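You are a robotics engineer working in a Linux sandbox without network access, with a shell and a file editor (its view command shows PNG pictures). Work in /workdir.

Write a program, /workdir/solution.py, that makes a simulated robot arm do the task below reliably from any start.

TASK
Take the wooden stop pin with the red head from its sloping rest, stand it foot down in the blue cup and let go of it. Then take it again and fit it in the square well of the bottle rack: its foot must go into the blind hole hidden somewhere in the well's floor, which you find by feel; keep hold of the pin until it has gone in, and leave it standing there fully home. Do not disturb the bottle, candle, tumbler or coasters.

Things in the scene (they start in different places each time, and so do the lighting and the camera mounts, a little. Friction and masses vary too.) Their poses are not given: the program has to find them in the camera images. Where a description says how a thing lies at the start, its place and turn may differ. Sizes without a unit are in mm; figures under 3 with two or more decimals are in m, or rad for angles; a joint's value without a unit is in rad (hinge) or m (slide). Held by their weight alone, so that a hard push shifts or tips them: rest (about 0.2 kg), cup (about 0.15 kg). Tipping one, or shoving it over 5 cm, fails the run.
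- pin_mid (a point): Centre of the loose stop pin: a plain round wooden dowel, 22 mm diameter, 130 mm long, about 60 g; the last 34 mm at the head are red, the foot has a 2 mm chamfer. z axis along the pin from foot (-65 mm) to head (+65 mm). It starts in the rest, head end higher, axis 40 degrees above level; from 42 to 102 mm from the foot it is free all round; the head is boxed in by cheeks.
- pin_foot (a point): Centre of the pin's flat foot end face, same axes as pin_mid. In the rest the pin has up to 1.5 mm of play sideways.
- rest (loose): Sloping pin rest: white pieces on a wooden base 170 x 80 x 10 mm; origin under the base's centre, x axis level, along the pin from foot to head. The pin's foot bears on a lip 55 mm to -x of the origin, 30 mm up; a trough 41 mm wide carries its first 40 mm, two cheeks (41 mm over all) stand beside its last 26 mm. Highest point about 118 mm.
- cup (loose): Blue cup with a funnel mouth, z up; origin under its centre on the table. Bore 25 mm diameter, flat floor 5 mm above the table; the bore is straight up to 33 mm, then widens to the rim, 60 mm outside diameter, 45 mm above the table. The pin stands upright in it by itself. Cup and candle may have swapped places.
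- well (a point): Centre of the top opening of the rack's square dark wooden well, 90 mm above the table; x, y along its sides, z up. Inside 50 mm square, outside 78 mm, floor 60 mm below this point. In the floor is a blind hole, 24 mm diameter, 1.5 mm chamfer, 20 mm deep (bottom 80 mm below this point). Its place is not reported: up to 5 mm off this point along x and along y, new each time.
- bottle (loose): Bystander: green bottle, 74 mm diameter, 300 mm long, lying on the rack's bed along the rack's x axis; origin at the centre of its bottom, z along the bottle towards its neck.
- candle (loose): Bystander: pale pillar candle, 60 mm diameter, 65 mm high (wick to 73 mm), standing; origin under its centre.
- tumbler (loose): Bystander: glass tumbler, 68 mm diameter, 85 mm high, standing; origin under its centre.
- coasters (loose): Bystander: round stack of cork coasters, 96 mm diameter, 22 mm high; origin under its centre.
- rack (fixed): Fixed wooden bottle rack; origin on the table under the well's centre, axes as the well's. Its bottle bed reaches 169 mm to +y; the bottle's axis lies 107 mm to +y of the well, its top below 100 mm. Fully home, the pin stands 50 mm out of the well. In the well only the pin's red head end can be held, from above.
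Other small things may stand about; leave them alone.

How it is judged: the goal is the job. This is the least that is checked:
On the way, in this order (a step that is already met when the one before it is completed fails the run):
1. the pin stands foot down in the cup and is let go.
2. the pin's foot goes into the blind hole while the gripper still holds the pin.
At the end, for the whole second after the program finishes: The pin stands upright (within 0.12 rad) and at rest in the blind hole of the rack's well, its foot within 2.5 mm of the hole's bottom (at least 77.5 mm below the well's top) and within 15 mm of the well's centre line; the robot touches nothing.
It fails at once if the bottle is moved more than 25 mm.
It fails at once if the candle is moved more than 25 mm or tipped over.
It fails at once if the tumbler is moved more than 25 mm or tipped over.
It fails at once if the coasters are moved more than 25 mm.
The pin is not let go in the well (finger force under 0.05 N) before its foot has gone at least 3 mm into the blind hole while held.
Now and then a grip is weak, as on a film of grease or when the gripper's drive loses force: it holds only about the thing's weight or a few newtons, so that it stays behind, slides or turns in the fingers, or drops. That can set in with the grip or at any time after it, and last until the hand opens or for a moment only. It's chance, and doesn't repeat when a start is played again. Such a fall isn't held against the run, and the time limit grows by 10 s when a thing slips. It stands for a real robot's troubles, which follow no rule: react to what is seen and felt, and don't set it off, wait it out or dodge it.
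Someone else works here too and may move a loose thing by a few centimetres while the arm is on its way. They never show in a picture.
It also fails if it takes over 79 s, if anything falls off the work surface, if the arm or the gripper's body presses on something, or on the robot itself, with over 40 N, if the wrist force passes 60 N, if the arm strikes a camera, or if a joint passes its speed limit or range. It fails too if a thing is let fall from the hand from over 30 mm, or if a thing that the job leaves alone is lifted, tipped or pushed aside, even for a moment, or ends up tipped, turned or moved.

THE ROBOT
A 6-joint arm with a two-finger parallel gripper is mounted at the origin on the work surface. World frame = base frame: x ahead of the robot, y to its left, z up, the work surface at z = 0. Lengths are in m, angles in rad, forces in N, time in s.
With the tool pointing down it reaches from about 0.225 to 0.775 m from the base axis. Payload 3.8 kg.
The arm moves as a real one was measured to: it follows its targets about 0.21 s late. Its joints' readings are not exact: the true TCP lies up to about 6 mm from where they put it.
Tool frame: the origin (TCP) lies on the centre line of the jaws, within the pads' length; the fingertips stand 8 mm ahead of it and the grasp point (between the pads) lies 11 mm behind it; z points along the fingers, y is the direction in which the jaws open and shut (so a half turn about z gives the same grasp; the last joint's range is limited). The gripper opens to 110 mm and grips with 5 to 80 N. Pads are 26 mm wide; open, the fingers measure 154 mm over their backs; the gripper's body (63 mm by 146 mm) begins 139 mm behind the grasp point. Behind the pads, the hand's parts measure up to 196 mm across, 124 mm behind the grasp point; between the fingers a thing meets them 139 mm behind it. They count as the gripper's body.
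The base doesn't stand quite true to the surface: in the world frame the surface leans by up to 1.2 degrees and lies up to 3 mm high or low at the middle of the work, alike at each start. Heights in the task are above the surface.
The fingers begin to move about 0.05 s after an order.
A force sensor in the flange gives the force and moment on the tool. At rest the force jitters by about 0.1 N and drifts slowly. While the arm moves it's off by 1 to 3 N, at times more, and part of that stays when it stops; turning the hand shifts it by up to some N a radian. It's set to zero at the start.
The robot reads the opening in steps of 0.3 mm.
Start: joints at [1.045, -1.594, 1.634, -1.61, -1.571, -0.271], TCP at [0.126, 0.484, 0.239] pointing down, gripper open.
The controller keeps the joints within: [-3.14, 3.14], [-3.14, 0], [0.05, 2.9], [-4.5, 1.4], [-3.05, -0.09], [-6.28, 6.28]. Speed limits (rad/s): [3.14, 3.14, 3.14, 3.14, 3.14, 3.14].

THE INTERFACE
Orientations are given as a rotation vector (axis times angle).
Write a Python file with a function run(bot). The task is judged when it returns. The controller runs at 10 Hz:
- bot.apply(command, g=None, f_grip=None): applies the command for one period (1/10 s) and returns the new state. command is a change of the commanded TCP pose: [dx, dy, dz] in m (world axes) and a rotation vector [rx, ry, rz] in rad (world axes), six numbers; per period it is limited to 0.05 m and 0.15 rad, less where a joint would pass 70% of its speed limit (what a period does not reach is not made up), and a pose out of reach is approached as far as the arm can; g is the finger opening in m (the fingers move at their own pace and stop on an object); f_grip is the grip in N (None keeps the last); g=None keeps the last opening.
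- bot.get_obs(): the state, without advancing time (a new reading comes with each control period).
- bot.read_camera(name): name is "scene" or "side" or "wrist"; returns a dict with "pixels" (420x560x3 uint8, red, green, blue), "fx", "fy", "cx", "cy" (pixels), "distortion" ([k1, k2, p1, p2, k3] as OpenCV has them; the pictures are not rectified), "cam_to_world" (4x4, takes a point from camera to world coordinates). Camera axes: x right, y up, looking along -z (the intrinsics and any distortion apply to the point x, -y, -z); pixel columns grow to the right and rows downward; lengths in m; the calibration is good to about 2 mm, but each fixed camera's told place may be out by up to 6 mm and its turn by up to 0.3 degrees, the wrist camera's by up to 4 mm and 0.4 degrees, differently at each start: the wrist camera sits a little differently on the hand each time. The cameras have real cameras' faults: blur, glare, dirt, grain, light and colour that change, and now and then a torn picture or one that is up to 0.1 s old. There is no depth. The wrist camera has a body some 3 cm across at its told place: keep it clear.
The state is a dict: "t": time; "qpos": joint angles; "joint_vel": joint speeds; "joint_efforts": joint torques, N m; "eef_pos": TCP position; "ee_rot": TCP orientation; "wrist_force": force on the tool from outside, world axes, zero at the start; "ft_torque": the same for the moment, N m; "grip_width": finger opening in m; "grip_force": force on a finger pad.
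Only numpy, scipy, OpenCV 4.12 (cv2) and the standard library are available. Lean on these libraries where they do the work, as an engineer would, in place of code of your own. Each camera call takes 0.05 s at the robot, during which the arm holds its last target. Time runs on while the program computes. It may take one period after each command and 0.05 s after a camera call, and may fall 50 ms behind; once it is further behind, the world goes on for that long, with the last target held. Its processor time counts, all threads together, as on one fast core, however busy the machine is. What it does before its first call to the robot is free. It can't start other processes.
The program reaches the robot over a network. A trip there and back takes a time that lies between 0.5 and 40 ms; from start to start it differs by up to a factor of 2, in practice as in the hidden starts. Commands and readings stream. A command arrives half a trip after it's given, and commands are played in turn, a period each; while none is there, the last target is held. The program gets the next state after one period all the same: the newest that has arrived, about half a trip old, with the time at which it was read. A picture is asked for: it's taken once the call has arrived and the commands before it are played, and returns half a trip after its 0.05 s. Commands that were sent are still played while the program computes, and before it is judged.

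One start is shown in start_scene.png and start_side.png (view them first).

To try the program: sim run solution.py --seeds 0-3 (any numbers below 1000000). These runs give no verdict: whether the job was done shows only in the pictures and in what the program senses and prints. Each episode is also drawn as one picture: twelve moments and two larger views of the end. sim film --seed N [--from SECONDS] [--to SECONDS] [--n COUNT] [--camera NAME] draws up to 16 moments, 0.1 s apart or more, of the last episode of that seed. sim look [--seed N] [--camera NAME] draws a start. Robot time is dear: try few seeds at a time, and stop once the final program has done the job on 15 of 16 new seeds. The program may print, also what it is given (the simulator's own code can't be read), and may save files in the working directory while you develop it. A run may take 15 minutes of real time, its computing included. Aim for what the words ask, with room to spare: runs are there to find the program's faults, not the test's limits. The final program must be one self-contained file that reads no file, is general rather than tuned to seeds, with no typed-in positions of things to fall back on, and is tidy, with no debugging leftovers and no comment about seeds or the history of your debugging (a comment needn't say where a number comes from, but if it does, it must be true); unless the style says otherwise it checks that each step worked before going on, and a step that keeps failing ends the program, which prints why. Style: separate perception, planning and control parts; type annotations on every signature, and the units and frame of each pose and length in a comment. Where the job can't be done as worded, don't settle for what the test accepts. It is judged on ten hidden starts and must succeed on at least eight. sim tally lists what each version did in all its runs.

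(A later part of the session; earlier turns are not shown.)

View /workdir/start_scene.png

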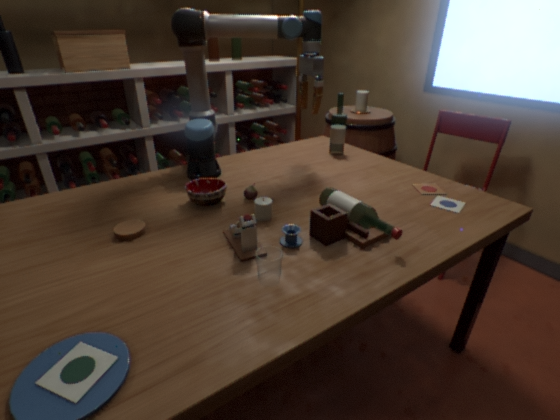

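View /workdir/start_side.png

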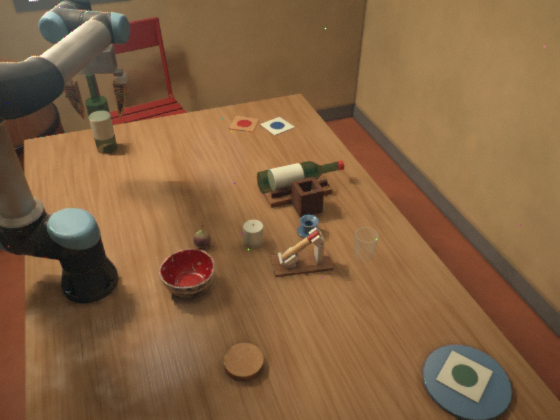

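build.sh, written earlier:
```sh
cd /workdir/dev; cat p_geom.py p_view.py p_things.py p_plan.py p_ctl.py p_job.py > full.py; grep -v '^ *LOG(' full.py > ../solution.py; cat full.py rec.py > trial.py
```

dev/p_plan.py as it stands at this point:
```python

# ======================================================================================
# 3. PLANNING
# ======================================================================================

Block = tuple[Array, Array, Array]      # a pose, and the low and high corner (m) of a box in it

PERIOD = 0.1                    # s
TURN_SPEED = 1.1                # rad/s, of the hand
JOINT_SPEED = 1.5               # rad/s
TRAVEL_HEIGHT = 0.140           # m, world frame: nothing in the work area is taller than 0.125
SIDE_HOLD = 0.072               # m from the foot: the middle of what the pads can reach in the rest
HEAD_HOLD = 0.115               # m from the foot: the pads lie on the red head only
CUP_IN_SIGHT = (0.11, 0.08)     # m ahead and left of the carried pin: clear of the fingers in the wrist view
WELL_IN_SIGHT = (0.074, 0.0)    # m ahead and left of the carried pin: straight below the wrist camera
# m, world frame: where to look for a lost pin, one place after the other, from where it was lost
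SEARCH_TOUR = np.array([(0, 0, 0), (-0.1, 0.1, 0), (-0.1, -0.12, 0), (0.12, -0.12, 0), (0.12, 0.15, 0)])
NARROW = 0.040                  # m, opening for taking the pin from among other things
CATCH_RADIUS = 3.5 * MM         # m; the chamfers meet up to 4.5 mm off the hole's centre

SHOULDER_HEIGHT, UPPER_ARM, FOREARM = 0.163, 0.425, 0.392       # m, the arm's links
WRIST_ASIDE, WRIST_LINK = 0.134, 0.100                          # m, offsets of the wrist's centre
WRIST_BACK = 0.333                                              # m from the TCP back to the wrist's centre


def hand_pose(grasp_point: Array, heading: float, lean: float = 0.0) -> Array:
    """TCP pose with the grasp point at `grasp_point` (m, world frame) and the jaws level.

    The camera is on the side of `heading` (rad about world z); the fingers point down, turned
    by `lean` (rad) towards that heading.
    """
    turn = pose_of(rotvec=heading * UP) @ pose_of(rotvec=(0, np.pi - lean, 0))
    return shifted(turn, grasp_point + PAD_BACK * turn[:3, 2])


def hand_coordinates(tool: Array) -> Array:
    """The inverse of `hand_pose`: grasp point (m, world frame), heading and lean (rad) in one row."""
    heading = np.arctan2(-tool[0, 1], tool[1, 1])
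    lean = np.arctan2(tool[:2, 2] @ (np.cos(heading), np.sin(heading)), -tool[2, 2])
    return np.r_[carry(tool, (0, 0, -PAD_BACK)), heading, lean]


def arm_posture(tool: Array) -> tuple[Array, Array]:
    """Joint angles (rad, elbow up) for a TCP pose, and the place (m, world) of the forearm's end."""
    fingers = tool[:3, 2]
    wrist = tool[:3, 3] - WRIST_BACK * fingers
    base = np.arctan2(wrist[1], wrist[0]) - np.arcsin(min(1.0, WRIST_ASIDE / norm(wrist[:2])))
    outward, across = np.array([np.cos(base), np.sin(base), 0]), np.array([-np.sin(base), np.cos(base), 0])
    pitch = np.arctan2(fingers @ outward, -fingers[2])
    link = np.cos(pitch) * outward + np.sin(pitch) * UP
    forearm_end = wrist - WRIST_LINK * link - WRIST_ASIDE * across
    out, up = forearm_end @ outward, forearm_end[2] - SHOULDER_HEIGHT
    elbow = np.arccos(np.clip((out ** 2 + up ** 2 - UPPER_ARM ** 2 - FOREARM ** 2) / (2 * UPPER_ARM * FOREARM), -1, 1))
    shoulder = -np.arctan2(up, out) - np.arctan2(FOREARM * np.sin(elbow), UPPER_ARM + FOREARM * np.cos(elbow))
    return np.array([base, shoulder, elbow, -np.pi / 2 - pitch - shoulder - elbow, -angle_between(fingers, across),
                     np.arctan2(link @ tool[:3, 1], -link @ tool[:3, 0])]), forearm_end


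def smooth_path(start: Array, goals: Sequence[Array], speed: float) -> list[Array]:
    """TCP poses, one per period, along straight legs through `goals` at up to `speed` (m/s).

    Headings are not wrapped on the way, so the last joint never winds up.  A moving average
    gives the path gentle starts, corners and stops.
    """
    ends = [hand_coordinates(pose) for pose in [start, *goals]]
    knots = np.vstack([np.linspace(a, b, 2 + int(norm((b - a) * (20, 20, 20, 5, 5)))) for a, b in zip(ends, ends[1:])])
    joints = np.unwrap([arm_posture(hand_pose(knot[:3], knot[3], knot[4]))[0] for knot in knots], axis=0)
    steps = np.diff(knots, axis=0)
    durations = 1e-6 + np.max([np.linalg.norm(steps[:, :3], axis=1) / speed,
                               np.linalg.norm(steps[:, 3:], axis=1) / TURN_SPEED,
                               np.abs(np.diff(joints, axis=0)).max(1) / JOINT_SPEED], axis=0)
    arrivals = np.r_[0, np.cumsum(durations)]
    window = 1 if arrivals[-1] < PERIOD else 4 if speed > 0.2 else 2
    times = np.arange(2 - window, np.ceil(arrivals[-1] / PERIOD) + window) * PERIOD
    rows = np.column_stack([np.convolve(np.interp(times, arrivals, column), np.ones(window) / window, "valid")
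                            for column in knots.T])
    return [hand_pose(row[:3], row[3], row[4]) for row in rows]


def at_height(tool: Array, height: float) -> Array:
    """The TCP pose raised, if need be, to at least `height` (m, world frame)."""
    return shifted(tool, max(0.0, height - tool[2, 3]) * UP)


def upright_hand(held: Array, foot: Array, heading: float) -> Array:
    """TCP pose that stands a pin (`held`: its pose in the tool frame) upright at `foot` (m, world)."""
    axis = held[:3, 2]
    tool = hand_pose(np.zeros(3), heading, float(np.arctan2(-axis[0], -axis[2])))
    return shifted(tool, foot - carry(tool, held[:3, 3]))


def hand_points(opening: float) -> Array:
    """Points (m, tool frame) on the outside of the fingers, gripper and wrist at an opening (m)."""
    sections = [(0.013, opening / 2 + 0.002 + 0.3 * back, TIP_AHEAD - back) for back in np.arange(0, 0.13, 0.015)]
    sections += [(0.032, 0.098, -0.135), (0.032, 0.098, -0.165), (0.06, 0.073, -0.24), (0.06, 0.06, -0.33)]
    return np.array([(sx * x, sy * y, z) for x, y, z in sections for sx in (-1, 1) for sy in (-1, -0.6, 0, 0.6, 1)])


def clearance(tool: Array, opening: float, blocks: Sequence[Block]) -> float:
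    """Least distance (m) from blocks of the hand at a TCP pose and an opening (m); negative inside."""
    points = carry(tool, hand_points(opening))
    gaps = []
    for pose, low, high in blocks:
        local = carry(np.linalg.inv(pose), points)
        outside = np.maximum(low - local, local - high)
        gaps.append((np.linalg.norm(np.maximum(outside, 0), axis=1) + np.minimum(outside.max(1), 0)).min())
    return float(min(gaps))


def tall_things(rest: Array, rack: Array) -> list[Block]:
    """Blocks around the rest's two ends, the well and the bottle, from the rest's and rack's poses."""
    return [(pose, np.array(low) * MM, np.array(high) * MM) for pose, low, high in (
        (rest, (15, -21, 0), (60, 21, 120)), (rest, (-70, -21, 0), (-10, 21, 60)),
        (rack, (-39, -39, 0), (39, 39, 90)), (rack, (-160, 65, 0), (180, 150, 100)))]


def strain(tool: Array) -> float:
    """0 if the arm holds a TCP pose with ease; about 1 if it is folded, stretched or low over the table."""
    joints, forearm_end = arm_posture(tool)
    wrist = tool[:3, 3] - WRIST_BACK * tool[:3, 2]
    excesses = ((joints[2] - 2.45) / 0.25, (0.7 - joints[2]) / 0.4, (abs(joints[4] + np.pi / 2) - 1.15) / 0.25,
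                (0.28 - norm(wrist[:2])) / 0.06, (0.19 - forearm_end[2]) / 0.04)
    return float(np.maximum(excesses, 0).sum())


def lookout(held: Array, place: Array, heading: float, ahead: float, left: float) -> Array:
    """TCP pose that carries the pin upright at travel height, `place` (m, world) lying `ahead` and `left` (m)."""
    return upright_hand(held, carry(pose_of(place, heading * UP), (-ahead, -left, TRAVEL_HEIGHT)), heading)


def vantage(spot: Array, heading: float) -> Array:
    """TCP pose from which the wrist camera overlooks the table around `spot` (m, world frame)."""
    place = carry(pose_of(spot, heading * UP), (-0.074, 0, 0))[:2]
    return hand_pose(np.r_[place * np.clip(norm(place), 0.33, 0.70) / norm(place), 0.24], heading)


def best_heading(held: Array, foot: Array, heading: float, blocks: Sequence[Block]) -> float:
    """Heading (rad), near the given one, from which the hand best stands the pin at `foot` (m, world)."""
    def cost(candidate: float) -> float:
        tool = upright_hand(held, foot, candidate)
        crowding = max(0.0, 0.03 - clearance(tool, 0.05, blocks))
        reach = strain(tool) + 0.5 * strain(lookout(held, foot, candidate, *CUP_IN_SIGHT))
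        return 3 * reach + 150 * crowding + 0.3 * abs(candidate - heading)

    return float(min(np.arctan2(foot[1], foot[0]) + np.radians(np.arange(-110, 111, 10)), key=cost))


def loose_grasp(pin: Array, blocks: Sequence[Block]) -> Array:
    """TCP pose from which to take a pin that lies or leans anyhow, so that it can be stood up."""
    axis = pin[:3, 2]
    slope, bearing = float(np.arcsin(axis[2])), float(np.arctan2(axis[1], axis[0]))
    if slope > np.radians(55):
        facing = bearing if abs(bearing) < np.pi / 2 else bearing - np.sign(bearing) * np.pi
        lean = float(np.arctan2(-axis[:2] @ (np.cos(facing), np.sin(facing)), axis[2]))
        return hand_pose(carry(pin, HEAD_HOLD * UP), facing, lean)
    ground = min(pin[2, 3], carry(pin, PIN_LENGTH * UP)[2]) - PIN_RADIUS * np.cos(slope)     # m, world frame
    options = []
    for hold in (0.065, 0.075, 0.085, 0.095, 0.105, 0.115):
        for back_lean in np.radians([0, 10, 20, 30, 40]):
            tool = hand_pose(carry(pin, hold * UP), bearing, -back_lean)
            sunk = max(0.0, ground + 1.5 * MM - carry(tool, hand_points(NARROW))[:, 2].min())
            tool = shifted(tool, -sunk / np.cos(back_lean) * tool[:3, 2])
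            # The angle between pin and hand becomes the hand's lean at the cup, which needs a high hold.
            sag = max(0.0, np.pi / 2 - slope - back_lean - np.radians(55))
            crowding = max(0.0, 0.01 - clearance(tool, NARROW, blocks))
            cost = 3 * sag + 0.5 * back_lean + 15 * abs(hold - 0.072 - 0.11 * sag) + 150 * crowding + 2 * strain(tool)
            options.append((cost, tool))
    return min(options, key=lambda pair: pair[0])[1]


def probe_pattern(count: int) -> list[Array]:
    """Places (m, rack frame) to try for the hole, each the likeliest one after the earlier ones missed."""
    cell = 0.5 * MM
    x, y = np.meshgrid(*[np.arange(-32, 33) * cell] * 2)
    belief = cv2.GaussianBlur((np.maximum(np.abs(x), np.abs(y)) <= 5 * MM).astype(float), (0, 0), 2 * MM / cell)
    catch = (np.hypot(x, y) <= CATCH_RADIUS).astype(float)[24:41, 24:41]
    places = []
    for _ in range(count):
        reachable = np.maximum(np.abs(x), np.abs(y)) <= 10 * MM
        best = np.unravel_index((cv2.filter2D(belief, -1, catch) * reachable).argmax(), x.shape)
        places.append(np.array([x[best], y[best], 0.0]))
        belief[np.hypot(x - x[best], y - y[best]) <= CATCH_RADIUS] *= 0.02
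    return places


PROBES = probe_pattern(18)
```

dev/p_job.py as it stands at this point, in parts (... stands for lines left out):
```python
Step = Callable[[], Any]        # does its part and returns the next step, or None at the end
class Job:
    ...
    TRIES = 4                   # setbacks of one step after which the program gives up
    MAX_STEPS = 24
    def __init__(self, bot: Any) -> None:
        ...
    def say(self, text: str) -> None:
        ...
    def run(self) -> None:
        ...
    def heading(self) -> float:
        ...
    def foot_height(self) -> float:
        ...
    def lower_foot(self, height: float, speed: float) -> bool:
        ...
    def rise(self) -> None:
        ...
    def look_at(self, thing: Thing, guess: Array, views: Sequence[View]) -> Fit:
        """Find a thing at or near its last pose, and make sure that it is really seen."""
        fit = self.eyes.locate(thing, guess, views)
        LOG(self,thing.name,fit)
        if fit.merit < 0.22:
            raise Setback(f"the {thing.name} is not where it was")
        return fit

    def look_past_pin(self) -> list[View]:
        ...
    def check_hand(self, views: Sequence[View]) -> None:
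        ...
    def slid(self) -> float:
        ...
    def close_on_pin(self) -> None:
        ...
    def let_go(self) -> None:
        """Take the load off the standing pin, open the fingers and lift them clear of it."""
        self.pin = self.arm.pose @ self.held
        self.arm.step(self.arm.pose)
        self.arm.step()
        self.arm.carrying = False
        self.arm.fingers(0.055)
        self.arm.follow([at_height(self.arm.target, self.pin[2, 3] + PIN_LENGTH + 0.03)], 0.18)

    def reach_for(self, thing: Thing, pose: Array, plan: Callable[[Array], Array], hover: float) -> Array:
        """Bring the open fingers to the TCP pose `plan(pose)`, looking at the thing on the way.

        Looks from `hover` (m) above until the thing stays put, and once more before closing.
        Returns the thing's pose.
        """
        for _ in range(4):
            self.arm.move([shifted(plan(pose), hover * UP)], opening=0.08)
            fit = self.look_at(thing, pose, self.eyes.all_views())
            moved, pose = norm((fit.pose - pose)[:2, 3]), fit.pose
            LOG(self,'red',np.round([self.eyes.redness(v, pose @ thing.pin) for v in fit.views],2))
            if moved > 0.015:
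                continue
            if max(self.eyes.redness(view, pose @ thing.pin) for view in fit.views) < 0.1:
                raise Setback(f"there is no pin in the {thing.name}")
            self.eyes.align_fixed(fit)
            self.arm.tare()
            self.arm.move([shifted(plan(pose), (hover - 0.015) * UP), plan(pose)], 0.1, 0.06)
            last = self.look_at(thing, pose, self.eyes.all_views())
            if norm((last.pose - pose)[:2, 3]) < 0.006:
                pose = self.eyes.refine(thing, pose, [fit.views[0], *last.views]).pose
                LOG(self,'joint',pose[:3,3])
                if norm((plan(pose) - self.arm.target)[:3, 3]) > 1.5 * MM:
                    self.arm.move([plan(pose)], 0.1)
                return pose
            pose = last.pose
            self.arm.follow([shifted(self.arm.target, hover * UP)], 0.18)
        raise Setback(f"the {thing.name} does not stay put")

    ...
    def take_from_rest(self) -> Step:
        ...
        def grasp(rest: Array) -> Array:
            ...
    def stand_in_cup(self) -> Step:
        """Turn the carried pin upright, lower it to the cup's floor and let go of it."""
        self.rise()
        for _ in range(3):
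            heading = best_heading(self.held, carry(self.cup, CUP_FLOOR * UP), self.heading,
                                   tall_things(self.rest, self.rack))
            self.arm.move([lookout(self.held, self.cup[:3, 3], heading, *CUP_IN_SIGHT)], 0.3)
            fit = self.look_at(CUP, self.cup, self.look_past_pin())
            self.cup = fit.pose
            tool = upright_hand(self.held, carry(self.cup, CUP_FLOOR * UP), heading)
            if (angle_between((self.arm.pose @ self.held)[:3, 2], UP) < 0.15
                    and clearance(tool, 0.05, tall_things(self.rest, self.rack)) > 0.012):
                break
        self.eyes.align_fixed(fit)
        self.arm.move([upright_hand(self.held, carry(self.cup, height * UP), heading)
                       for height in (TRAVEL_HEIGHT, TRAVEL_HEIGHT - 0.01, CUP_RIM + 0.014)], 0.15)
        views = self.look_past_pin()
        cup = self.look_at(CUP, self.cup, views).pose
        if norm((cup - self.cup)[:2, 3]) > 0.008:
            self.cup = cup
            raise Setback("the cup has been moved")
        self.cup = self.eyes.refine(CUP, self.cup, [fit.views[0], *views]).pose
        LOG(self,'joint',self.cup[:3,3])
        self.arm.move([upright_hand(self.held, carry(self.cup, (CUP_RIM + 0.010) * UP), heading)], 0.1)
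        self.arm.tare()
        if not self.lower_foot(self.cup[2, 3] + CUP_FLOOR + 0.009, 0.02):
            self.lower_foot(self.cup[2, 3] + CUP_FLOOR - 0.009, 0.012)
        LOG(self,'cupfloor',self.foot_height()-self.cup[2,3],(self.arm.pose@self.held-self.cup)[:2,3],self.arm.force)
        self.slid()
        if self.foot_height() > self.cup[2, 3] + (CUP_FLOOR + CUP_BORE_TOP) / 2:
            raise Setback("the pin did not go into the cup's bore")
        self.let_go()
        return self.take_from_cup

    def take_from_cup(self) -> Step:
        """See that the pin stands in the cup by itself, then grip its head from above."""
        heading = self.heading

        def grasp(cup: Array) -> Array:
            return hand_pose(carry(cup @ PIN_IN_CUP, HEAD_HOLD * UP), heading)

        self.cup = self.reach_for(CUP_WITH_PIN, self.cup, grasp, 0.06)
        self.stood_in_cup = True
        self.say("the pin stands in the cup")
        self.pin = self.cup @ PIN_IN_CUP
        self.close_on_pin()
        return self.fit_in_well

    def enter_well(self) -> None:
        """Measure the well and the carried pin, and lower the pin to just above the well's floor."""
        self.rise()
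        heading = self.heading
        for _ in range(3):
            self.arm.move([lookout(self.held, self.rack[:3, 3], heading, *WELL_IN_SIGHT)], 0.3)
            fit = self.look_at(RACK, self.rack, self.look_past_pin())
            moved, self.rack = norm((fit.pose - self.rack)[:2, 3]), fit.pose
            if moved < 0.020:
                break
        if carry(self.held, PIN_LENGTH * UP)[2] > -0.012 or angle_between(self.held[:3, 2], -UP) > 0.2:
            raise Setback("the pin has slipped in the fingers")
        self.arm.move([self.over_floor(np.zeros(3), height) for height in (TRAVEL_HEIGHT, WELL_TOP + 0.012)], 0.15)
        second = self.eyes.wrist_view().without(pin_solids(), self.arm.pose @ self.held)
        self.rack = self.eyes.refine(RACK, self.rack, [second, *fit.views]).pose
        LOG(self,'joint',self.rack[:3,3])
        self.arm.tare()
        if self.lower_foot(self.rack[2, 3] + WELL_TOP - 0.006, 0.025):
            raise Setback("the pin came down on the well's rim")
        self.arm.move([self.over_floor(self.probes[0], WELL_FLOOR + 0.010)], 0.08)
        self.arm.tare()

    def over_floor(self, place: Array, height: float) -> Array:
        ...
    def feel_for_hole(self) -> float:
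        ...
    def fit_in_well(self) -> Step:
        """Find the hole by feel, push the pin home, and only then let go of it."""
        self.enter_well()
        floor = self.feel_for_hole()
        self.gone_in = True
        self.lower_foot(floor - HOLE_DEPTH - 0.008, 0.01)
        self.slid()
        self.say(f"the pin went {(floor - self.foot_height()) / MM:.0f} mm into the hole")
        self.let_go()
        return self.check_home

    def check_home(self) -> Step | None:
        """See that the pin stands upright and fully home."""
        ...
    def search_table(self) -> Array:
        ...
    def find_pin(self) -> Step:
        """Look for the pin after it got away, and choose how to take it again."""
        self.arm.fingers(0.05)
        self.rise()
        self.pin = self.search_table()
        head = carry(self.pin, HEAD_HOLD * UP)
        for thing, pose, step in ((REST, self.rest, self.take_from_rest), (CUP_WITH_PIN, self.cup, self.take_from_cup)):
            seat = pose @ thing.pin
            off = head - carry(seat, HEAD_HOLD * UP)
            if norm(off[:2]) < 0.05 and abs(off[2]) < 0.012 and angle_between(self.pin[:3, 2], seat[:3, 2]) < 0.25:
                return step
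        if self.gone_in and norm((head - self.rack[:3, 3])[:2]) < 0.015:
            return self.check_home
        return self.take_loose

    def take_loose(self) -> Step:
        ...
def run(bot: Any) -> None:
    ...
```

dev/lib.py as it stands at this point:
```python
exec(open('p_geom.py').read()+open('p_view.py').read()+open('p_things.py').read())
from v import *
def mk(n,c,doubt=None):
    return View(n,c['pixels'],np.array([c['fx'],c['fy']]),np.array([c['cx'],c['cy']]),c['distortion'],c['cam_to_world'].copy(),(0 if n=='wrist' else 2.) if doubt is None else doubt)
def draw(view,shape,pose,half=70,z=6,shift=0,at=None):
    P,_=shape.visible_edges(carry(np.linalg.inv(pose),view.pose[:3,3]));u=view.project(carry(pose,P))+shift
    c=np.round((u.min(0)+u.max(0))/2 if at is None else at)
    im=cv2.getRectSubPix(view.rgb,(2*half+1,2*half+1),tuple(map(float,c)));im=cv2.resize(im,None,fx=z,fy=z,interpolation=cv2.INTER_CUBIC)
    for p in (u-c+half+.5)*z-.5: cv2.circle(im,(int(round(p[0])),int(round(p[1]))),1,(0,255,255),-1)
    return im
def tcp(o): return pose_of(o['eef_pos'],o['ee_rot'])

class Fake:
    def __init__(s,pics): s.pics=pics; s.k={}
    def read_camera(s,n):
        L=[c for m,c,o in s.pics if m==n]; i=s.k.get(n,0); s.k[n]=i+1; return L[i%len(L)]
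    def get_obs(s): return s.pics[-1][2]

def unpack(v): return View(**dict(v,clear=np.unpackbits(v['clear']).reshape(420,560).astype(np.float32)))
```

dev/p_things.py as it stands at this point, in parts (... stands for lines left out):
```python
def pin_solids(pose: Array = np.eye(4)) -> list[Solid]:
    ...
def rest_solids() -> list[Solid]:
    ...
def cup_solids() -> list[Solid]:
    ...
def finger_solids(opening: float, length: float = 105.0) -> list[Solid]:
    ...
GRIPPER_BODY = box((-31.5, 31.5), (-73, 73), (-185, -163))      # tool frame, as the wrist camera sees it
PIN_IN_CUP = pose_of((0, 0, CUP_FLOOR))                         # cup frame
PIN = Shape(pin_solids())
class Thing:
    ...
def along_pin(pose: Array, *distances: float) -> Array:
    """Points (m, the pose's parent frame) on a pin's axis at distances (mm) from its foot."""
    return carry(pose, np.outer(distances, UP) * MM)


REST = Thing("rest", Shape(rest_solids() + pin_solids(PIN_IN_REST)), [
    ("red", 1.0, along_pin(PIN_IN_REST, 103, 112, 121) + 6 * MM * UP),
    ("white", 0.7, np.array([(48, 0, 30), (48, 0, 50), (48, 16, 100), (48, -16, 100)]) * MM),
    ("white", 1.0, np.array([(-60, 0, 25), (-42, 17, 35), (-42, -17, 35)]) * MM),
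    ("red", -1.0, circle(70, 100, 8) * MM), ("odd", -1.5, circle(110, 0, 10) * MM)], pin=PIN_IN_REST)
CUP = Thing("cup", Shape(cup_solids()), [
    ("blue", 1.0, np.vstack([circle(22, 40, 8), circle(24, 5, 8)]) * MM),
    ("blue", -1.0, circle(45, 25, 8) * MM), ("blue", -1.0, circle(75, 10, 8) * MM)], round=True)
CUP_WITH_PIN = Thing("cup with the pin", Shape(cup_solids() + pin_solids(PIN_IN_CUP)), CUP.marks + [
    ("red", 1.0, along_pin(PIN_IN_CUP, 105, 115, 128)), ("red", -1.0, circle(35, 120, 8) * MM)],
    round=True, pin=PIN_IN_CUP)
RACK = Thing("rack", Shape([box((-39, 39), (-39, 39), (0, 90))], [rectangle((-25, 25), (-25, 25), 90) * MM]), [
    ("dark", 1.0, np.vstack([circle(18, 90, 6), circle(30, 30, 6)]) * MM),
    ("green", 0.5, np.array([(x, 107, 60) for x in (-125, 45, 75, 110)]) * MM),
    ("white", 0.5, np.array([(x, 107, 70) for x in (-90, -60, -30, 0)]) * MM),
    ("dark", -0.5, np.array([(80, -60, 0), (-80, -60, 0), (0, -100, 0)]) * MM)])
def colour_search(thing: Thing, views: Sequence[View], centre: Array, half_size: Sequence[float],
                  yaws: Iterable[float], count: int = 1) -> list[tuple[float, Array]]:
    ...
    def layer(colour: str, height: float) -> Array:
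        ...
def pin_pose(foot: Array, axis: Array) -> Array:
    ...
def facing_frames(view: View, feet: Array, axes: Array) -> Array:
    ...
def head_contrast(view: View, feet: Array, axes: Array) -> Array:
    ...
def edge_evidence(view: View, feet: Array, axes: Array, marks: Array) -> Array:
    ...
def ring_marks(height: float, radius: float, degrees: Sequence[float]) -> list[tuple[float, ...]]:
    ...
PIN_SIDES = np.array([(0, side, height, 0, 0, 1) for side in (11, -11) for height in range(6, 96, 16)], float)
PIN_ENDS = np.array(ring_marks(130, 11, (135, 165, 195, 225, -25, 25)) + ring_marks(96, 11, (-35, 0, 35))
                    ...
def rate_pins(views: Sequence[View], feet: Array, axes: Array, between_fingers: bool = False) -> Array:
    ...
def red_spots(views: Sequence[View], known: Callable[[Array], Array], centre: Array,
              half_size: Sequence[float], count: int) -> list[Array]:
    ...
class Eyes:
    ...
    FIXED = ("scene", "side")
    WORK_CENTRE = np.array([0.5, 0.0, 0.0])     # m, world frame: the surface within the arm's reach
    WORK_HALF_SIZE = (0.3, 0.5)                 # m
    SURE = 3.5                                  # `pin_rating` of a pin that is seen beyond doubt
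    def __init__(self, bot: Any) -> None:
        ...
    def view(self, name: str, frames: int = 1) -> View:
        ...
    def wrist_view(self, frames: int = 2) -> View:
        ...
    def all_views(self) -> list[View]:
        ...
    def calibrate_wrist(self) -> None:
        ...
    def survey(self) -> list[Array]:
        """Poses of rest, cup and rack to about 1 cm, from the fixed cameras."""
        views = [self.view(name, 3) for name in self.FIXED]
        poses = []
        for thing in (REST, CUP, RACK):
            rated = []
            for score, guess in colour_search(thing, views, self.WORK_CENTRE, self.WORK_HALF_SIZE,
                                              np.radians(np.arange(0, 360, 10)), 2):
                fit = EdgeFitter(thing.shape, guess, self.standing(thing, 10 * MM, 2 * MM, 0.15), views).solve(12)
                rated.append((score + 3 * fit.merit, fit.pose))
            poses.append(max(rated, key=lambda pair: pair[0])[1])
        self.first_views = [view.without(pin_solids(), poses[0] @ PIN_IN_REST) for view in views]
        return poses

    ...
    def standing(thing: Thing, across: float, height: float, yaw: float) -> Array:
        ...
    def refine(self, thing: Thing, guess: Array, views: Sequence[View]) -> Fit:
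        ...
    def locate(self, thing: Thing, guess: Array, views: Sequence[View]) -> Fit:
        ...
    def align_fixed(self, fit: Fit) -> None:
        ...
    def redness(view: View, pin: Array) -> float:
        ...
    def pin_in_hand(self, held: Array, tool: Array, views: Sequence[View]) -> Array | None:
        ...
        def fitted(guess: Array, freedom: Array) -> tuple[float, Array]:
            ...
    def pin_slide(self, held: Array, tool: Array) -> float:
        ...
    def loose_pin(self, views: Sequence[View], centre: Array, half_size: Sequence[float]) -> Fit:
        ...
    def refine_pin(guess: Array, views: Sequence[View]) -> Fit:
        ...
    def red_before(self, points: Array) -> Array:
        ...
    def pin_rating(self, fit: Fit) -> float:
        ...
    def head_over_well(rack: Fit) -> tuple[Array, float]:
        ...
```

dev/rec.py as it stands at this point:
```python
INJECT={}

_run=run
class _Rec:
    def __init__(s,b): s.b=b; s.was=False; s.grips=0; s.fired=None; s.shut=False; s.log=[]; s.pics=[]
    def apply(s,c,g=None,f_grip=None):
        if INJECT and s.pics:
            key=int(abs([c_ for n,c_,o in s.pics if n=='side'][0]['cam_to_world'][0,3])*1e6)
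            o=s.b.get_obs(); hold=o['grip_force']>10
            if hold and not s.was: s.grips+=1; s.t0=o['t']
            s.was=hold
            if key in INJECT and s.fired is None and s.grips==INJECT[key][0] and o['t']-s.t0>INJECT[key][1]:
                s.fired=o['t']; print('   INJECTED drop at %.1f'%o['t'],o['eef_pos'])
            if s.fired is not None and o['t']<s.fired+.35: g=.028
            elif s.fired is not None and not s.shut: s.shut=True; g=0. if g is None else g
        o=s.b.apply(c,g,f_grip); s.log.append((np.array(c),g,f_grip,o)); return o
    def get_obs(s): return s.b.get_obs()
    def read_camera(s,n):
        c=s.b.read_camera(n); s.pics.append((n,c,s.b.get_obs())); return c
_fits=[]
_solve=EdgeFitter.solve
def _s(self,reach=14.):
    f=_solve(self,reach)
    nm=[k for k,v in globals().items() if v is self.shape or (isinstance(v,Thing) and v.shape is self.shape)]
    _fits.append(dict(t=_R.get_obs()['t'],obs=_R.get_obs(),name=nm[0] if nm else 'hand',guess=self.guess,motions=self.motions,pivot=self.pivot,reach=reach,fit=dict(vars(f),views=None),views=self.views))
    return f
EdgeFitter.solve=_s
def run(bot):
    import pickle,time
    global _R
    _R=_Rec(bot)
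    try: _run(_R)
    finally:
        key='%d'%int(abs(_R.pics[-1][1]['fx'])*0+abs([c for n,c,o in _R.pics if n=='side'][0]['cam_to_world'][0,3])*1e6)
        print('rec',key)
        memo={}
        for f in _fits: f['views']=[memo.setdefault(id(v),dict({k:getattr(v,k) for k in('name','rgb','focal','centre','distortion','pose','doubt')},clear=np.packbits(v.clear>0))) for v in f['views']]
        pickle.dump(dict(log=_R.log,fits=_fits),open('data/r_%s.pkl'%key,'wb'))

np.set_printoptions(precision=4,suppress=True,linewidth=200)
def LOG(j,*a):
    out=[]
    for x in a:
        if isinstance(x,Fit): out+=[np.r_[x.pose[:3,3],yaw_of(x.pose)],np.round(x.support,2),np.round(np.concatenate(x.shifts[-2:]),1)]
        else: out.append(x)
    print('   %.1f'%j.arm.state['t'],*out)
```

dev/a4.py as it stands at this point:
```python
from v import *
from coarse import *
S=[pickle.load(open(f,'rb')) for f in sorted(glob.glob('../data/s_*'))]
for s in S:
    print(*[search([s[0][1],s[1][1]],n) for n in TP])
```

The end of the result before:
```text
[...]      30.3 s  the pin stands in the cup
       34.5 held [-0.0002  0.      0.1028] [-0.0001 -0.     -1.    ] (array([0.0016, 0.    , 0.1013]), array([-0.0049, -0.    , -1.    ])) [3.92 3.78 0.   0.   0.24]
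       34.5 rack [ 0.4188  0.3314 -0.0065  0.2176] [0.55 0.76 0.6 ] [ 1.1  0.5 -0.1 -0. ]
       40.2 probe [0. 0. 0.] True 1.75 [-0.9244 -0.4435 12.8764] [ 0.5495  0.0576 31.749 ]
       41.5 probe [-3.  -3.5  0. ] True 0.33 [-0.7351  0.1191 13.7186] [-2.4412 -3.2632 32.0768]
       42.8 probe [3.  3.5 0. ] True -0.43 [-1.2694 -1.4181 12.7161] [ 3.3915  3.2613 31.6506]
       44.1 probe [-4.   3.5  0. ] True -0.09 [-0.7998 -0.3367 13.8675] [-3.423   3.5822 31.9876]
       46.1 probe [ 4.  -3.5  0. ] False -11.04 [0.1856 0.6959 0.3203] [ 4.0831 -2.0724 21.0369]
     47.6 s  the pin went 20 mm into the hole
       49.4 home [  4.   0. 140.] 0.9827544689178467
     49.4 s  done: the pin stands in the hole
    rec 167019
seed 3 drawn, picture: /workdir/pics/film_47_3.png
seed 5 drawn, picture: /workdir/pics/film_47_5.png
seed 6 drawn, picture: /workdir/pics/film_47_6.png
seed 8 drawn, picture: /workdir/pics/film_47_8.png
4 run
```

```bash
cd /workdir/dev; export OPENBLAS_NUM_THREADS=1; python3 - <<'EOF'
s=open('p_plan.py').read()
a=s.index('def upright_hand');b=s.index('def hand_points')
s=s[:a]+'''def upright_lean(held: Array) -> float:
    """The hand's lean (rad) that makes a pin (`held`: its pose in the tool frame) stand upright."""
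    return float(np.arctan2(-held[0, 2], -held[2, 2]))


def carrying_pose(held: Array, foot: Array, heading: float, tilt: float = 0.0) -> Array:
    """TCP pose that puts a pin (`held`: its pose in the tool frame) with its foot at `foot` (m, world).

    The pin stands upright, or leans by `tilt` (rad) towards the hand's `heading` (rad).
    """
    tool = hand_pose(np.zeros(3), heading, upright_lean(held) - tilt)
    return shifted(tool, foot - carry(tool, held[:3, 3]))


'''+s[b:]
s=s.replace('''    """TCP pose that carries the pin upright at travel height, `place` (m, world) lying `ahead` and `left` (m)."""
    return upright_hand(held, carry(pose_of(place, heading * UP), (-ahead, -left, TRAVEL_HEIGHT)), heading)
''','''    """TCP pose that carries the pin at travel height with `place` (m, world) `ahead` and `left` (m) of it."""
    foot = carry(pose_of(place, heading * UP), (-ahead, -left, TRAVEL_HEIGHT))
    return carrying_pose(held, foot, heading, max(0.0, upright_lean(held) - np.radians(50)))
''').replace("upright_hand(","carrying_pose(")
s=s.replace("for hold in (0.065, 0.075, 0.085, 0.095, 0.105, 0.115):","for hold in SIDE_HOLD + np.array([0, -0.006, 0.006, 0.012]):")
s=s.replace('''            # The angle between pin and hand becomes the hand's lean at the cup, which needs a high hold.
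            sag = max(0.0, np.pi / 2 - slope - back_lean - np.radians(55))
''','''            detour = upright_lean(pinched(pin, tool)) > MAX_LEAN       # by way of the rest
''').replace("cost = 3 * sag + 0.5 * back_lean + 15 * abs(hold - 0.072 - 0.11 * sag) + 150 * crowding + 2 * strain(tool)","cost = detour + 0.5 * back_lean + 15 * abs(hold - SIDE_HOLD) + 150 * crowding + 2 * strain(tool)")
s=s.replace("NARROW = 0.040                  # m, opening for taking the pin from among other things\n","NARROW = 0.042                  # m, opening for taking or leaving the pin among other things\nMAX_LEAN = np.radians(66)       # rad; leaning further at the cup, the hand would come down among the bystanders\n")
s=s.replace("clearance(tool, 0.05, blocks)","clearance(tool, NARROW, blocks)")
open('p_plan.py','w').write(s)

s=open('p_job.py').read()
s=s.replace("upright_hand(","carrying_pose(").replace("self.arm.fingers(0.055)","self.arm.fingers(NARROW)").replace("self.arm.fingers(0.05)","self.arm.fingers(max(NARROW, self.arm.opening))")
s=s.replace("fit.merit < 0.22","fit.merit < 0.28")
a=s.index('        self.rise()\n        for _ in range(3):\n            heading = best');b=s.index('        self.eyes.align_fixed(fit)\n        self.arm.move([carrying_pose')
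s=s[:a]+'''        self.rise()
        blocks = tall_things(self.rest, self.rack)
        for _ in range(3):
            lean = upright_lean(self.held)
            if lean > MAX_LEAN:
                return self.lay_in_rest
            heading = best_heading(self.held, carry(self.cup, CUP_FLOOR * UP), self.heading, blocks)
            self.arm.move([lookout(self.held, self.cup[:3, 3], heading, *CUP_IN_SIGHT)], 0.3)
            fit = self.look_at(CUP, self.cup, self.look_past_pin())
            self.cup = fit.pose
            room = clearance(carrying_pose(self.held, carry(self.cup, CUP_FLOOR * UP), heading), NARROW, blocks)
            if abs(upright_lean(self.held) - lean) < 0.15 and room > 0.012:
                break
'''+s[b:]
s=s.replace('''    def take_from_cup(self)''','''    def lay_in_rest(self) -> Step:
        """Put an awkwardly held pin back in its rest, from where it can be taken properly."""
        def over_seat(height: float) -> Array:
            foot = carry(self.rest @ PIN_IN_REST, 0.005 * UP) + height * UP
            return carrying_pose(self.held, foot, yaw_of(self.rest), np.pi / 2 - REST_SLOPE)

        self.arm.move([over_seat(TRAVEL_HEIGHT - 0.025)], 0.3)
        self.rest = self.look_at(EMPTY_REST, self.rest, self.look_past_pin()).pose
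        self.arm.move([over_seat(0.09), over_seat(0.028)], 0.12)
        self.arm.tare()
        self.arm.press(over_seat(-0.008)[2, 3], 0.015)
        self.let_go()
        self.say("laid the pin back in the rest")
        return self.take_from_rest

    def take_from_cup(self)''')
s=s.replace('''        self.gone_in = True
        self.lower_foot(floor - HOLE_DEPTH - 0.008, 0.01)
        self.slid()
        self.say(f"the pin went {(floor - self.foot_height()) / MM:.0f} mm into the hole")
''','''        self.lower_foot(floor - HOLE_DEPTH - 0.008, 0.01)
        self.slid()
        depth = floor - self.foot_height()
        if depth < 0.6 * HOLE_DEPTH:
            raise Setback(f"the pin went only {depth / MM:.0f} mm into the hole")
        self.gone_in = True
        self.say(f"the pin went {depth / MM:.0f} mm into the hole")
''')
open('p_job.py','w').write(s)

s=open('p_things.py').read()
s=s.replace('''CUP = Thing("cup"''','''EMPTY_REST = Thing("empty rest", Shape(rest_solids()), REST.marks[1:])
CUP = Thing("cup"''')
s=s.replace("np.radians(np.arange(0, 360, 10)), 2):","np.radians(np.arange(0, 360, 10)), 3):")
s=s.replace("            poses.append(max(rated","            self.margins=getattr(self,'margins',[])+[sorted(r[0] for r in rated)[::-1][:2]] #DEV\n            poses.append(max(rated")
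open('p_things.py','w').write(s)

s=open('rec.py').read()
s=s.replace("            if s.fired is not None and o['t']<s.fired+.35: g=.028\n","""            if s.fired is not None and len(INJECT[key])>2:
                if g is not None and g>.03: s.shut=True
                if not s.shut: f_grip=5.
            elif s.fired is not None and o['t']<s.fired+.35: g=.028
""").replace("hold=o['grip_force']>10","hold=o['grip_force']>3")
open('rec.py','w').write(s)
EOF
sh build.sh; python3 - <<'EOF'
from lib import *
for f in sorted(glob.glob('../data/s_*')):
    e=Eyes(Fake(pickle.load(open(f,'rb'))));e.survey();print(np.round(e.margins,2).ravel())
EOF
(cat trial.py; echo "INJECT={153848:(2,1.9),135914:(2,4,'weak'),149795:(1,2.3),152859:(2,1.5)}") > inj.py; cd ..; sim run dev/inj.py --seeds 1,2,6,7 | grep -v -E ' (red|joint|closed) ' | cut -c1-200
```

```text
[3.45 2.35 2.82 1.26 3.78 3.66]
[3.86 2.4  2.84 1.85 3.89 2.91]
[3.55 2.36 2.48 1.11 3.63 2.38]
[3.85 2.39 2.78 1.76 3.86 2.59]
[3.24 2.59 2.83 1.91 3.99 3.07]
[3.72 2.28 2.77 1.37 3.83 2.68]
[3.04 2.6  2.66 1.12 3.99 3.06]
[3.45 2.35 2.89 1.23 4.02 3.72]
[3.81 2.77 2.62 0.88 3.69 3.29]
[3.49 2.21 2.86 1.75 3.87 2.57]
[3.53 2.37 2.76 1.28 3.93 3.58]
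[3.34 2.15 2.69 1.69 3.8  2.53]
[4.32 2.61 2.79 0.8  2.87 2.27]
[4.07 2.21 2.76 1.05 3.68 2.56]
[3.99 2.46 2.58 1.39 4.03 3.05]
[3.77 2.55 2.89 1.21 4.11 2.64]
[3.81 2.3  2.44 1.32 3.4  2.53]
[3.53 2.18 2.47 1.08 3.9  2.91]
[3.88 2.67 2.92 1.51 3.47 2.96]
[3.77 2.66 2.4  1.42 4.08 2.65]
[3.98 2.46 2.7  1.78 4.01 3.59]
[3.24 2.22 2.68 1.73 3.58 2.98]
[3.66 2.35 2.71 1.46 4.12 3.87]
[3.95 2.52 3.04 1.63 4.13 3.1 ]
seed 1: stopped at 34.13 s: the force at the wrist passed 60 N (34.13 s, 1.92 s of it while the program computed)
  peaks (forces smoothed over 0.04 s; joint_speed as a share of its limit): {'wrist_N': 65.49, 'joint_speed': 0.38}
  printed:
       4.2 rest [ 0.5574 -0.3059  0.0032 -0.0677] [0.47 0.54 0.61] [-3.   0.7  1.8  2.4]
       6.2 rest [ 0.5574 -0.3059  0.0031 -0.0671] [0.41 0.54 0.59] [-0.1  0.   0.1 -0.1]
      7.1 s  took the pin from the rest
       9.9 held [0.0551 0.     0.0353] [-0.766  -0.     -0.6428] (array([0.0563, 0.    , 0.0361]), array([-0.7661, -0.    , -0.6428])) [ 5.13  5.11 -0.    0.    0.99]
       9.9 cup [ 0.5697 -0.0246 -0.0014  0.    ] [0.67 0.73 0.65] [ 0.9 -0.3  0.4 -0.3]
       12.5 held [0.0563 0.     0.0361] [-0.7661 -0.     -0.6428] (array([0.0574, 0.    , 0.0365]), array([-0.771 , -0.    , -0.6368])) [ 5.4   5.4  -0.    0.03  0.9 ]
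       12.5 cup [ 0.5686 -0.0265 -0.001   0.    ] [0.6  0.63 0.82] [ 0.6  0.3 -0.2 -0.6]
       17.7 cupfloor 0.0009312887375653189 [0.0004 0.0001] [-0.2868  0.4183  9.5665]
       17.7 slide 0.0
       20.7 cup with the pin [ 0.5661 -0.0272  0.0005  0.    ] [0.6  0.72 0.78] [ 0.7  0.4 -0.  -0.6]
       22.5 cup with the pin [ 0.5662 -0.0275 -0.0004  0.    ] [0.59 0.53 0.79] [ 0.1 -0.  -0.  -0.3]
     22.5 s  the pin stands in the cup
       INJECTED drop at 24.8 [0.5707 0.0499 0.2413]
     25.4 s  fit_in_well: the pin slipped out of the fingers
       26.9 loose [0.5769 0.2425 0.0125] [ 0.8247 -0.539  -0.1712] [0.482  0.3045 0.0322 2.5225] [0.31 0.31 0.56] [ 0.7 -1.4  0.4  0.1] 1.5 0.4130316376686096
       28.6 loose [0.5699 0.2434 0.0149] [-0.1185  0.9713  0.2062] [ 0.5836  0.1317 -0.0088  1.6537] [0.58 0.33 0.6 ] [-1.9 -0.3  0.8  0.9] 4.11 0.7898329496383667
       28.6 loose [0.5701 0.2438 0.014 ] [-0.1227  0.9664  0.226 ] [ 0.5842  0.1326 -0.012   1.6552] [0.58 0.37 0.6 ] [-1.7 -0.3  0.8  0.8] 4.07 0.7810622453689575
       32.6 loose2 [-0.1082  0.9817  0.1564] [ 0.5851  0.1274 -0.0087  1.6403] [0.57 0.42 0.45 0.57] [-0.3 -0.2 -0.1 -0.4] 7.4344038888812065
    rec 152859
seed 2: ran (52.91 s, 1.96 s of it while the program computed)
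  peaks (forces smoothed over 0.04 s; joint_speed as a share of its limit): {'wrist_N': 11.37, 'joint_speed': 0.47}; upsets: ['cup was moved 19 mm at 19.5 s']
  printed:
       4.1 rest [ 0.5845 -0.2551  0.0045 -0.0531] [0.43 0.62 0.64] [-0.7 -0.2  3.3 -1.5]
       6.0 rest [ 0.5842 -0.2552  0.0039 -0.0507] [0.4  0.61 0.63] [ 0.1 -0.2  0.2 -0.1]
      6.9 s  took the pin from the rest
       INJECTED drop at 9.2 [ 0.5789 -0.0014  0.2052]
       9.6 held [0.0554 0.     0.0358] [-0.7661 -0.     -0.6427] None [1.07 1.04 0.01 0.   0.  ]
      9.6 s  stand_in_cup: the pin is no longer in the hand
       12.2 loose [0.5719 0.0055 0.1148] [0.0263 0.0816 0.9963] [ 0.5689 -0.0039  0.0002  1.5701] [0.77 0.77 0.75] [ 2.1 -0.6  0.4 -1.1] 4.86 0.6644777059555054
       12.2 loose [0.5703 0.0044 0.1149] [0.0094 0.0527 0.9986] [ 0.5693 -0.0017  0.      1.483 ] [0.87 0.78 0.74] [ 1.9 -0.4  0.7 -1.8] 4.89 0.6378210783004761
       16.6 loose2 [-0.0089  0.0178  0.9998] [ 0.5749  0.0036 -0.0009  1.4831] [0.34 0.34 0.81 0.74] [ 0.4 -1.  -0.3 -1.5] 5.496379243209958
     22.1 s  took the pin from where it lay
       24.8 held [0.0001 0.     0.1041] [-0.0002 -0.     -1.    ] (array([0.0052, 0.    , 0.103 ]), array([-0.0231, -0.    , -0.9997])) [4.22 4.13 0.01 0.03 0.35]
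       24.8 cup [ 0.6911  0.0734 -0.0006  0.    ] [0.7  0.81 0.83] [ 1.1 -0.2  0.7 -0.5]
       27.4 held [0.0052 0.     0.103 ] [-0.0231 -0.     -0.9997] (array([0.0042, 0.    , 0.1032]), array([-0.0118, -0.    , -0.9999])) [ 5.14  5.16  0.   -0.03  0.68]
       27.4 cup [ 0.6928  0.0732 -0.0004  0.    ] [0.66 0.8  0.8 ] [-0.3 -0.2 -0.4  0. ]
       32.0 cupfloor 0.007960649667963102 [0.0006 0.0001] [-0.8258  0.7339  9.3932]
       32.0 slide 0.0
       33.8 cup with the pin [0.6926 0.0734 0.0006 0.    ] [0.65 0.82 0.79] [-0.1  0.1 -0.5  0.2]
       35.4 cup with the pin [0.6928 0.0731 0.002  0.    ] [0.6  0.81 0.76] [-0.1  0.3 -0.2  0.1]
     36.1 s  the pin stands in the cup
       38.9 held [-0.     0.     0.104] [-0. -0. -1.] (array([0.001 , 0.    , 0.1044]), array([ 0.002,  0.   , -1.   ])) [5.56 5.55 0.   0.   0.86]
       38.9 rack [ 0.6153  0.2023 -0.0025 -0.2415] [0.62 0.77 0.84] [ 0.3  0.1  0.1 -0.3]
       44.7 probe [0. 0. 0.] True 1.03 [-0.0052  0.3546  9.4765] [ 0.6349  0.4752 31.033 ]
       44.7 slide 0.0
       45.9 probe [-3.  -3.5  0. ] True 0.58 [-0.4209  0.3962  8.8366] [-2.4509 -3.1388 31.6103]
       45.9 slide 0.0
       47.9 probe [3.  3.5 0. ] False -11.05 [ 0.5345  0.8016 -0.1356] [ 2.8934  3.4688 20.5626]
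       47.9 slide 0.0
       49.4 slide 0.0005
     49.4 s  the pin went 20 mm into the hole
       51.2 home [  2.   4. 140.] 0.9435377717018127
     51.2 s  done: the pin stands in the hole
    rec 149795
seed 6: stopped at 79.00 s: out of time (79.0 s, 2.74 s of it while the program computed)
  peaks (forces smoothed over 0.04 s; joint_speed as a share of its limit): {'wrist_N': 31.31, 'joint_speed': 0.39}
  printed:
       4.0 rest [ 0.6158 -0.2297  0.0035  0.2913] [0.41 0.59 0.72] [-1.6  0.1  2.8 -1.6]
       5.9 rest [ 0.6161 -0.2298  0.0035  0.2914] [0.33 0.57 0.65] [-0.3 -0.2 -0.3 -0.3]
      6.8 s  took the pin from the rest
       9.4 held [0.055  0.     0.0354] [-0.766  -0.     -0.6428] (array([0.0563, 0.    , 0.0361]), array([-0.7699, -0.    , -0.6381])) [ 5.6  5.6 -0.   0.   1. ]
       9.4 cup [ 0.5731 -0.081  -0.0003  0.    ] [0.62 0.75 0.84] [-0.1 -0.5 -0.3  0.2]
       11.9 held [0.0563 0.     0.0361] [-0.7699 -0.     -0.6381] (array([0.0568, 0.    , 0.0363]), array([-0.7711, -0.    , -0.6368])) [ 4.56  4.56 -0.    0.03  0.56]
       11.9 cup [ 0.5717 -0.0818 -0.0004  0.    ] [0.6  0.69 0.84] [ 0.4  0.1  0.4 -0.3]
       16.9 cupfloor 0.00229977544967241 [0.0003 0.0001] [-0.4765 -0.1964 10.4832]
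       16.9 slide 0.0005
       19.9 cup with the pin [ 0.5702 -0.0819  0.0015  0.    ] [0.59 0.68 0.76] [ 0.7  0.5  0.4 -0.2]
       21.6 cup with the pin [ 0.5701 -0.0824  0.0014  0.    ] [0.52 0.7  0.76] [ 0.1 -0.2  0.1 -0.2]
     21.6 s  the pin stands in the cup
       INJECTED drop at 24.2 [0.4867 0.0582 0.2432]
     24.8 s  fit_in_well: the pin slipped out of the fingers
       26.3 loose [0.3045 0.1143 0.0075] [-0.6802  0.7246  0.1113] [ 0.3827  0.031  -0.0053  2.3589] [0.64 0.57 0.61] [ 0.4 -0.1  0.3 -0.3] 4.43 0.9484128952026367
       26.3 loose [0.3044 0.1143 0.0094] [-0.682   0.7218  0.1174] [ 0.3828  0.0313 -0.0041  2.2657] [0.65 0.62 0.55] [ 0.7 -0.3  0.5 -0.1] 4.4 0.9515418410301208
       31.1 loose2 [-0.6895  0.7237 -0.0287] [ 0.3867  0.03    0.0089 -0.7975] [0.54 0.48 0.63 0.62] [ 0.1 -0.7  0.3 -0.3] 7.040466779406415
     36.6 s  took the pin from where it lay
       40.7 held [ 0.072   0.     -0.0026] [-0.9997  0.      0.0259] (array([ 0.0729,  0.    , -0.003 ]), array([-0.9998,  0.    ,  0.0211])) [ 5.37  5.38 -0.    0.    0.9 ]
       40.7 empty rest [ 0.6154 -0.2299  0.0039  0.2861] [0.3  0.49 0.72] [-0.5  0.2  0.2  0.2]
     46.8 s  laid the pin back in the rest
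       48.3 rest [ 0.6175 -0.2292  0.0028  0.2941] [0.39 0.58 0.71] [-0.4 -0.   0.   0. ]
       50.3 rest [ 0.6176 -0.2295  0.0024  0.2952] [0.33 0.61 0.66] [-0.1 -0.4 -0.1 -0.4]
     51.1 s  took the pin from the rest
       53.8 held [0.0552 0.     0.0356] [-0.766  -0.     -0.6428] (array([0.0558, 0.    , 0.0364]), array([-0.7674, -0.    , -0.6412])) [5.57 5.55 0.   0.   1.  ]
       53.8 cup [ 0.5707 -0.0815  0.0009  0.    ] [0.64 0.74 0.84] [ 0.3 -0.2 -0.1  0.2]
       56.2 held [0.0558 0.     0.0364] [-0.7674 -0.     -0.6412] (array([0.0569, 0.    , 0.036 ]), array([-0.7738, -0.    , -0.6334])) [ 4.49  4.48 -0.    0.03  0.57]
       56.2 cup [ 0.5702 -0.0824  0.0016  0.    ] [0.6  0.63 0.81] [ 0.3  0.   0.1 -0.2]
       61.2 cupfloor 0.001272748717900029 [0.0002 0.0001] [0.4945 0.1686 9.7667]
       61.2 slide 0.0005
       64.2 cup with the pin [ 0.5682 -0.0821  0.001   0.    ] [0.61 0.66 0.74] [ 0.4  0.4  0.2 -0.2]
       66.0 cup with the pin [ 0.5684 -0.0826  0.0007  0.    ] [0.52 0.72 0.74] [-0.  -0.4  0.1 -0.3]
     66.0 s  the pin stands in the cup
       69.1 held [0.     0.     0.1045] [-0.0001 -0.     -1.    ] (array([0.0017, 0.    , 0.1039]), array([-0.003, -0.   , -1.   ])) [4.44 4.36 0.01 0.   0.63]
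       69.1 rack [ 0.5162  0.1333 -0.0014 -0.0518] [0.3  0.72 0.82] [ 0.7 -0.2  0.   0.1]
       75.0 probe [0. 0. 0.] True -0.16 [-0.3658 -0.176  12.5504] [ 0.885   0.1112 29.8357]
       75.0 slide 0.0005
       76.3 probe [-3.  -3.5  0. ] True 0.21 [-0.4055  0.4957 13.0037] [-2.1945 -3.1115 30.048 ]
       76.3 slide 0.0
       78.8 probe [3.  3.5 0. ] False -11.52 [ 0.3885 -0.2044  0.3029] [ 4.1655  1.2849 18.5256]
       78.8 slide 0.0
    rec 153848
seed 7: ran (40.87 s, 1.56 s of it while the program computed)
  peaks (forces smoothed over 0.04 s; joint_speed as a share of its limit): {'wrist_N': 9.43, 'joint_speed': 0.47}
  printed:
       3.9 rest [ 0.4555 -0.2544  0.0053 -0.4631] [0.44 0.54 0.63] [ 0.  -2.  -0.9  0.2]
       5.8 rest [ 0.4559 -0.2544  0.0049 -0.4601] [0.41 0.54 0.6 ] [-0.1 -0.2 -0.5  0.1]
      6.7 s  took the pin from the rest
       9.3 held [0.0549 0.     0.0355] [-0.766  -0.     -0.6428] (array([0.0564, 0.    , 0.0372]), array([-0.7623, -0.    , -0.6472])) [ 5.87  5.81 -0.    0.    1.  ]
       9.3 cup [ 0.5849 -0.0782 -0.0012  0.    ] [0.72 0.77 0.88] [ 0.1  0.1  1.2 -1. ]
       11.8 held [0.0564 0.     0.0372] [-0.7623 -0.     -0.6472] (array([0.0574, 0.    , 0.0385]), array([-0.765 , -0.    , -0.6441])) [ 6.17  6.13 -0.    0.03  1.  ]
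       11.8 cup [ 0.5855 -0.0785 -0.0003  0.    ] [0.72 0.74 0.86] [0.  0.1 0.  0. ]
       16.4 cupfloor 0.006778663673994722 [ 0.0003 -0.0003] [-0.6669  0.1228  7.2815]
       16.4 slide 0.0
       19.5 cup with the pin [ 0.5856 -0.0774  0.0014  0.    ] [0.64 0.7  0.8 ] [-0.3  0.4 -0.4  0.5]
       21.2 cup with the pin [ 0.5861 -0.0777  0.0029  0.    ] [0.62 0.7  0.8 ] [ 0.1  0.3 -0.1  0.5]
     22.0 s  the pin stands in the cup
       25.2 held [-0.     0.     0.104] [ 0.0001  0.     -1.    ] (array([0.0029, 0.    , 0.1053]), array([-0.0022, -0.    , -1.    ])) [4.79 4.8  0.   0.   0.74]
       25.2 rack [ 0.6482  0.2198 -0.0032 -0.1516] [0.51 0.72 0.82] [ 1.1  0.2  0.5 -0.5]
       INJECTED drop at 26.2 [0.6274 0.245  0.2431]
       31.2 probe [0. 0. 0.] True -0.07 [-0.7216  0.4642  8.5168] [ 0.4951  0.371  29.9288]
       31.2 slide -0.0005
       32.5 probe [-3.  -3.5  0. ] True 0.1 [-0.2082  0.6498  8.6824] [-2.343  -3.0743 30.0311]
       32.5 slide -0.0005
       33.8 probe [3.  3.5 0. ] True -0.2 [-0.7061  0.1586  8.6966] [ 3.4327  3.7414 29.8338]
       33.8 slide -0.0005
       35.9 probe [-4.   3.5  0. ] False -11.0 [-0.2368 -0.01   -0.2187] [-3.9996  3.5182 19.0284]
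       35.9 slide -0.0015
       37.4 slide -0.001
     37.4 s  the pin went 20 mm into the hole
       39.2 home [ -4.   4. 138.] 0.9566797018051147
     39.2 s  done: the pin stands in the hole
    rec 135914
seed 1 drawn, picture: /workdir/pics/film_51_1.png
seed 2 drawn, picture: /workdir/pics/film_51_2.png
seed 6 drawn, picture: /workdir/pics/film_51_6.png
seed 7 drawn, picture: /workdir/pics/film_51_7.png
4 run
```

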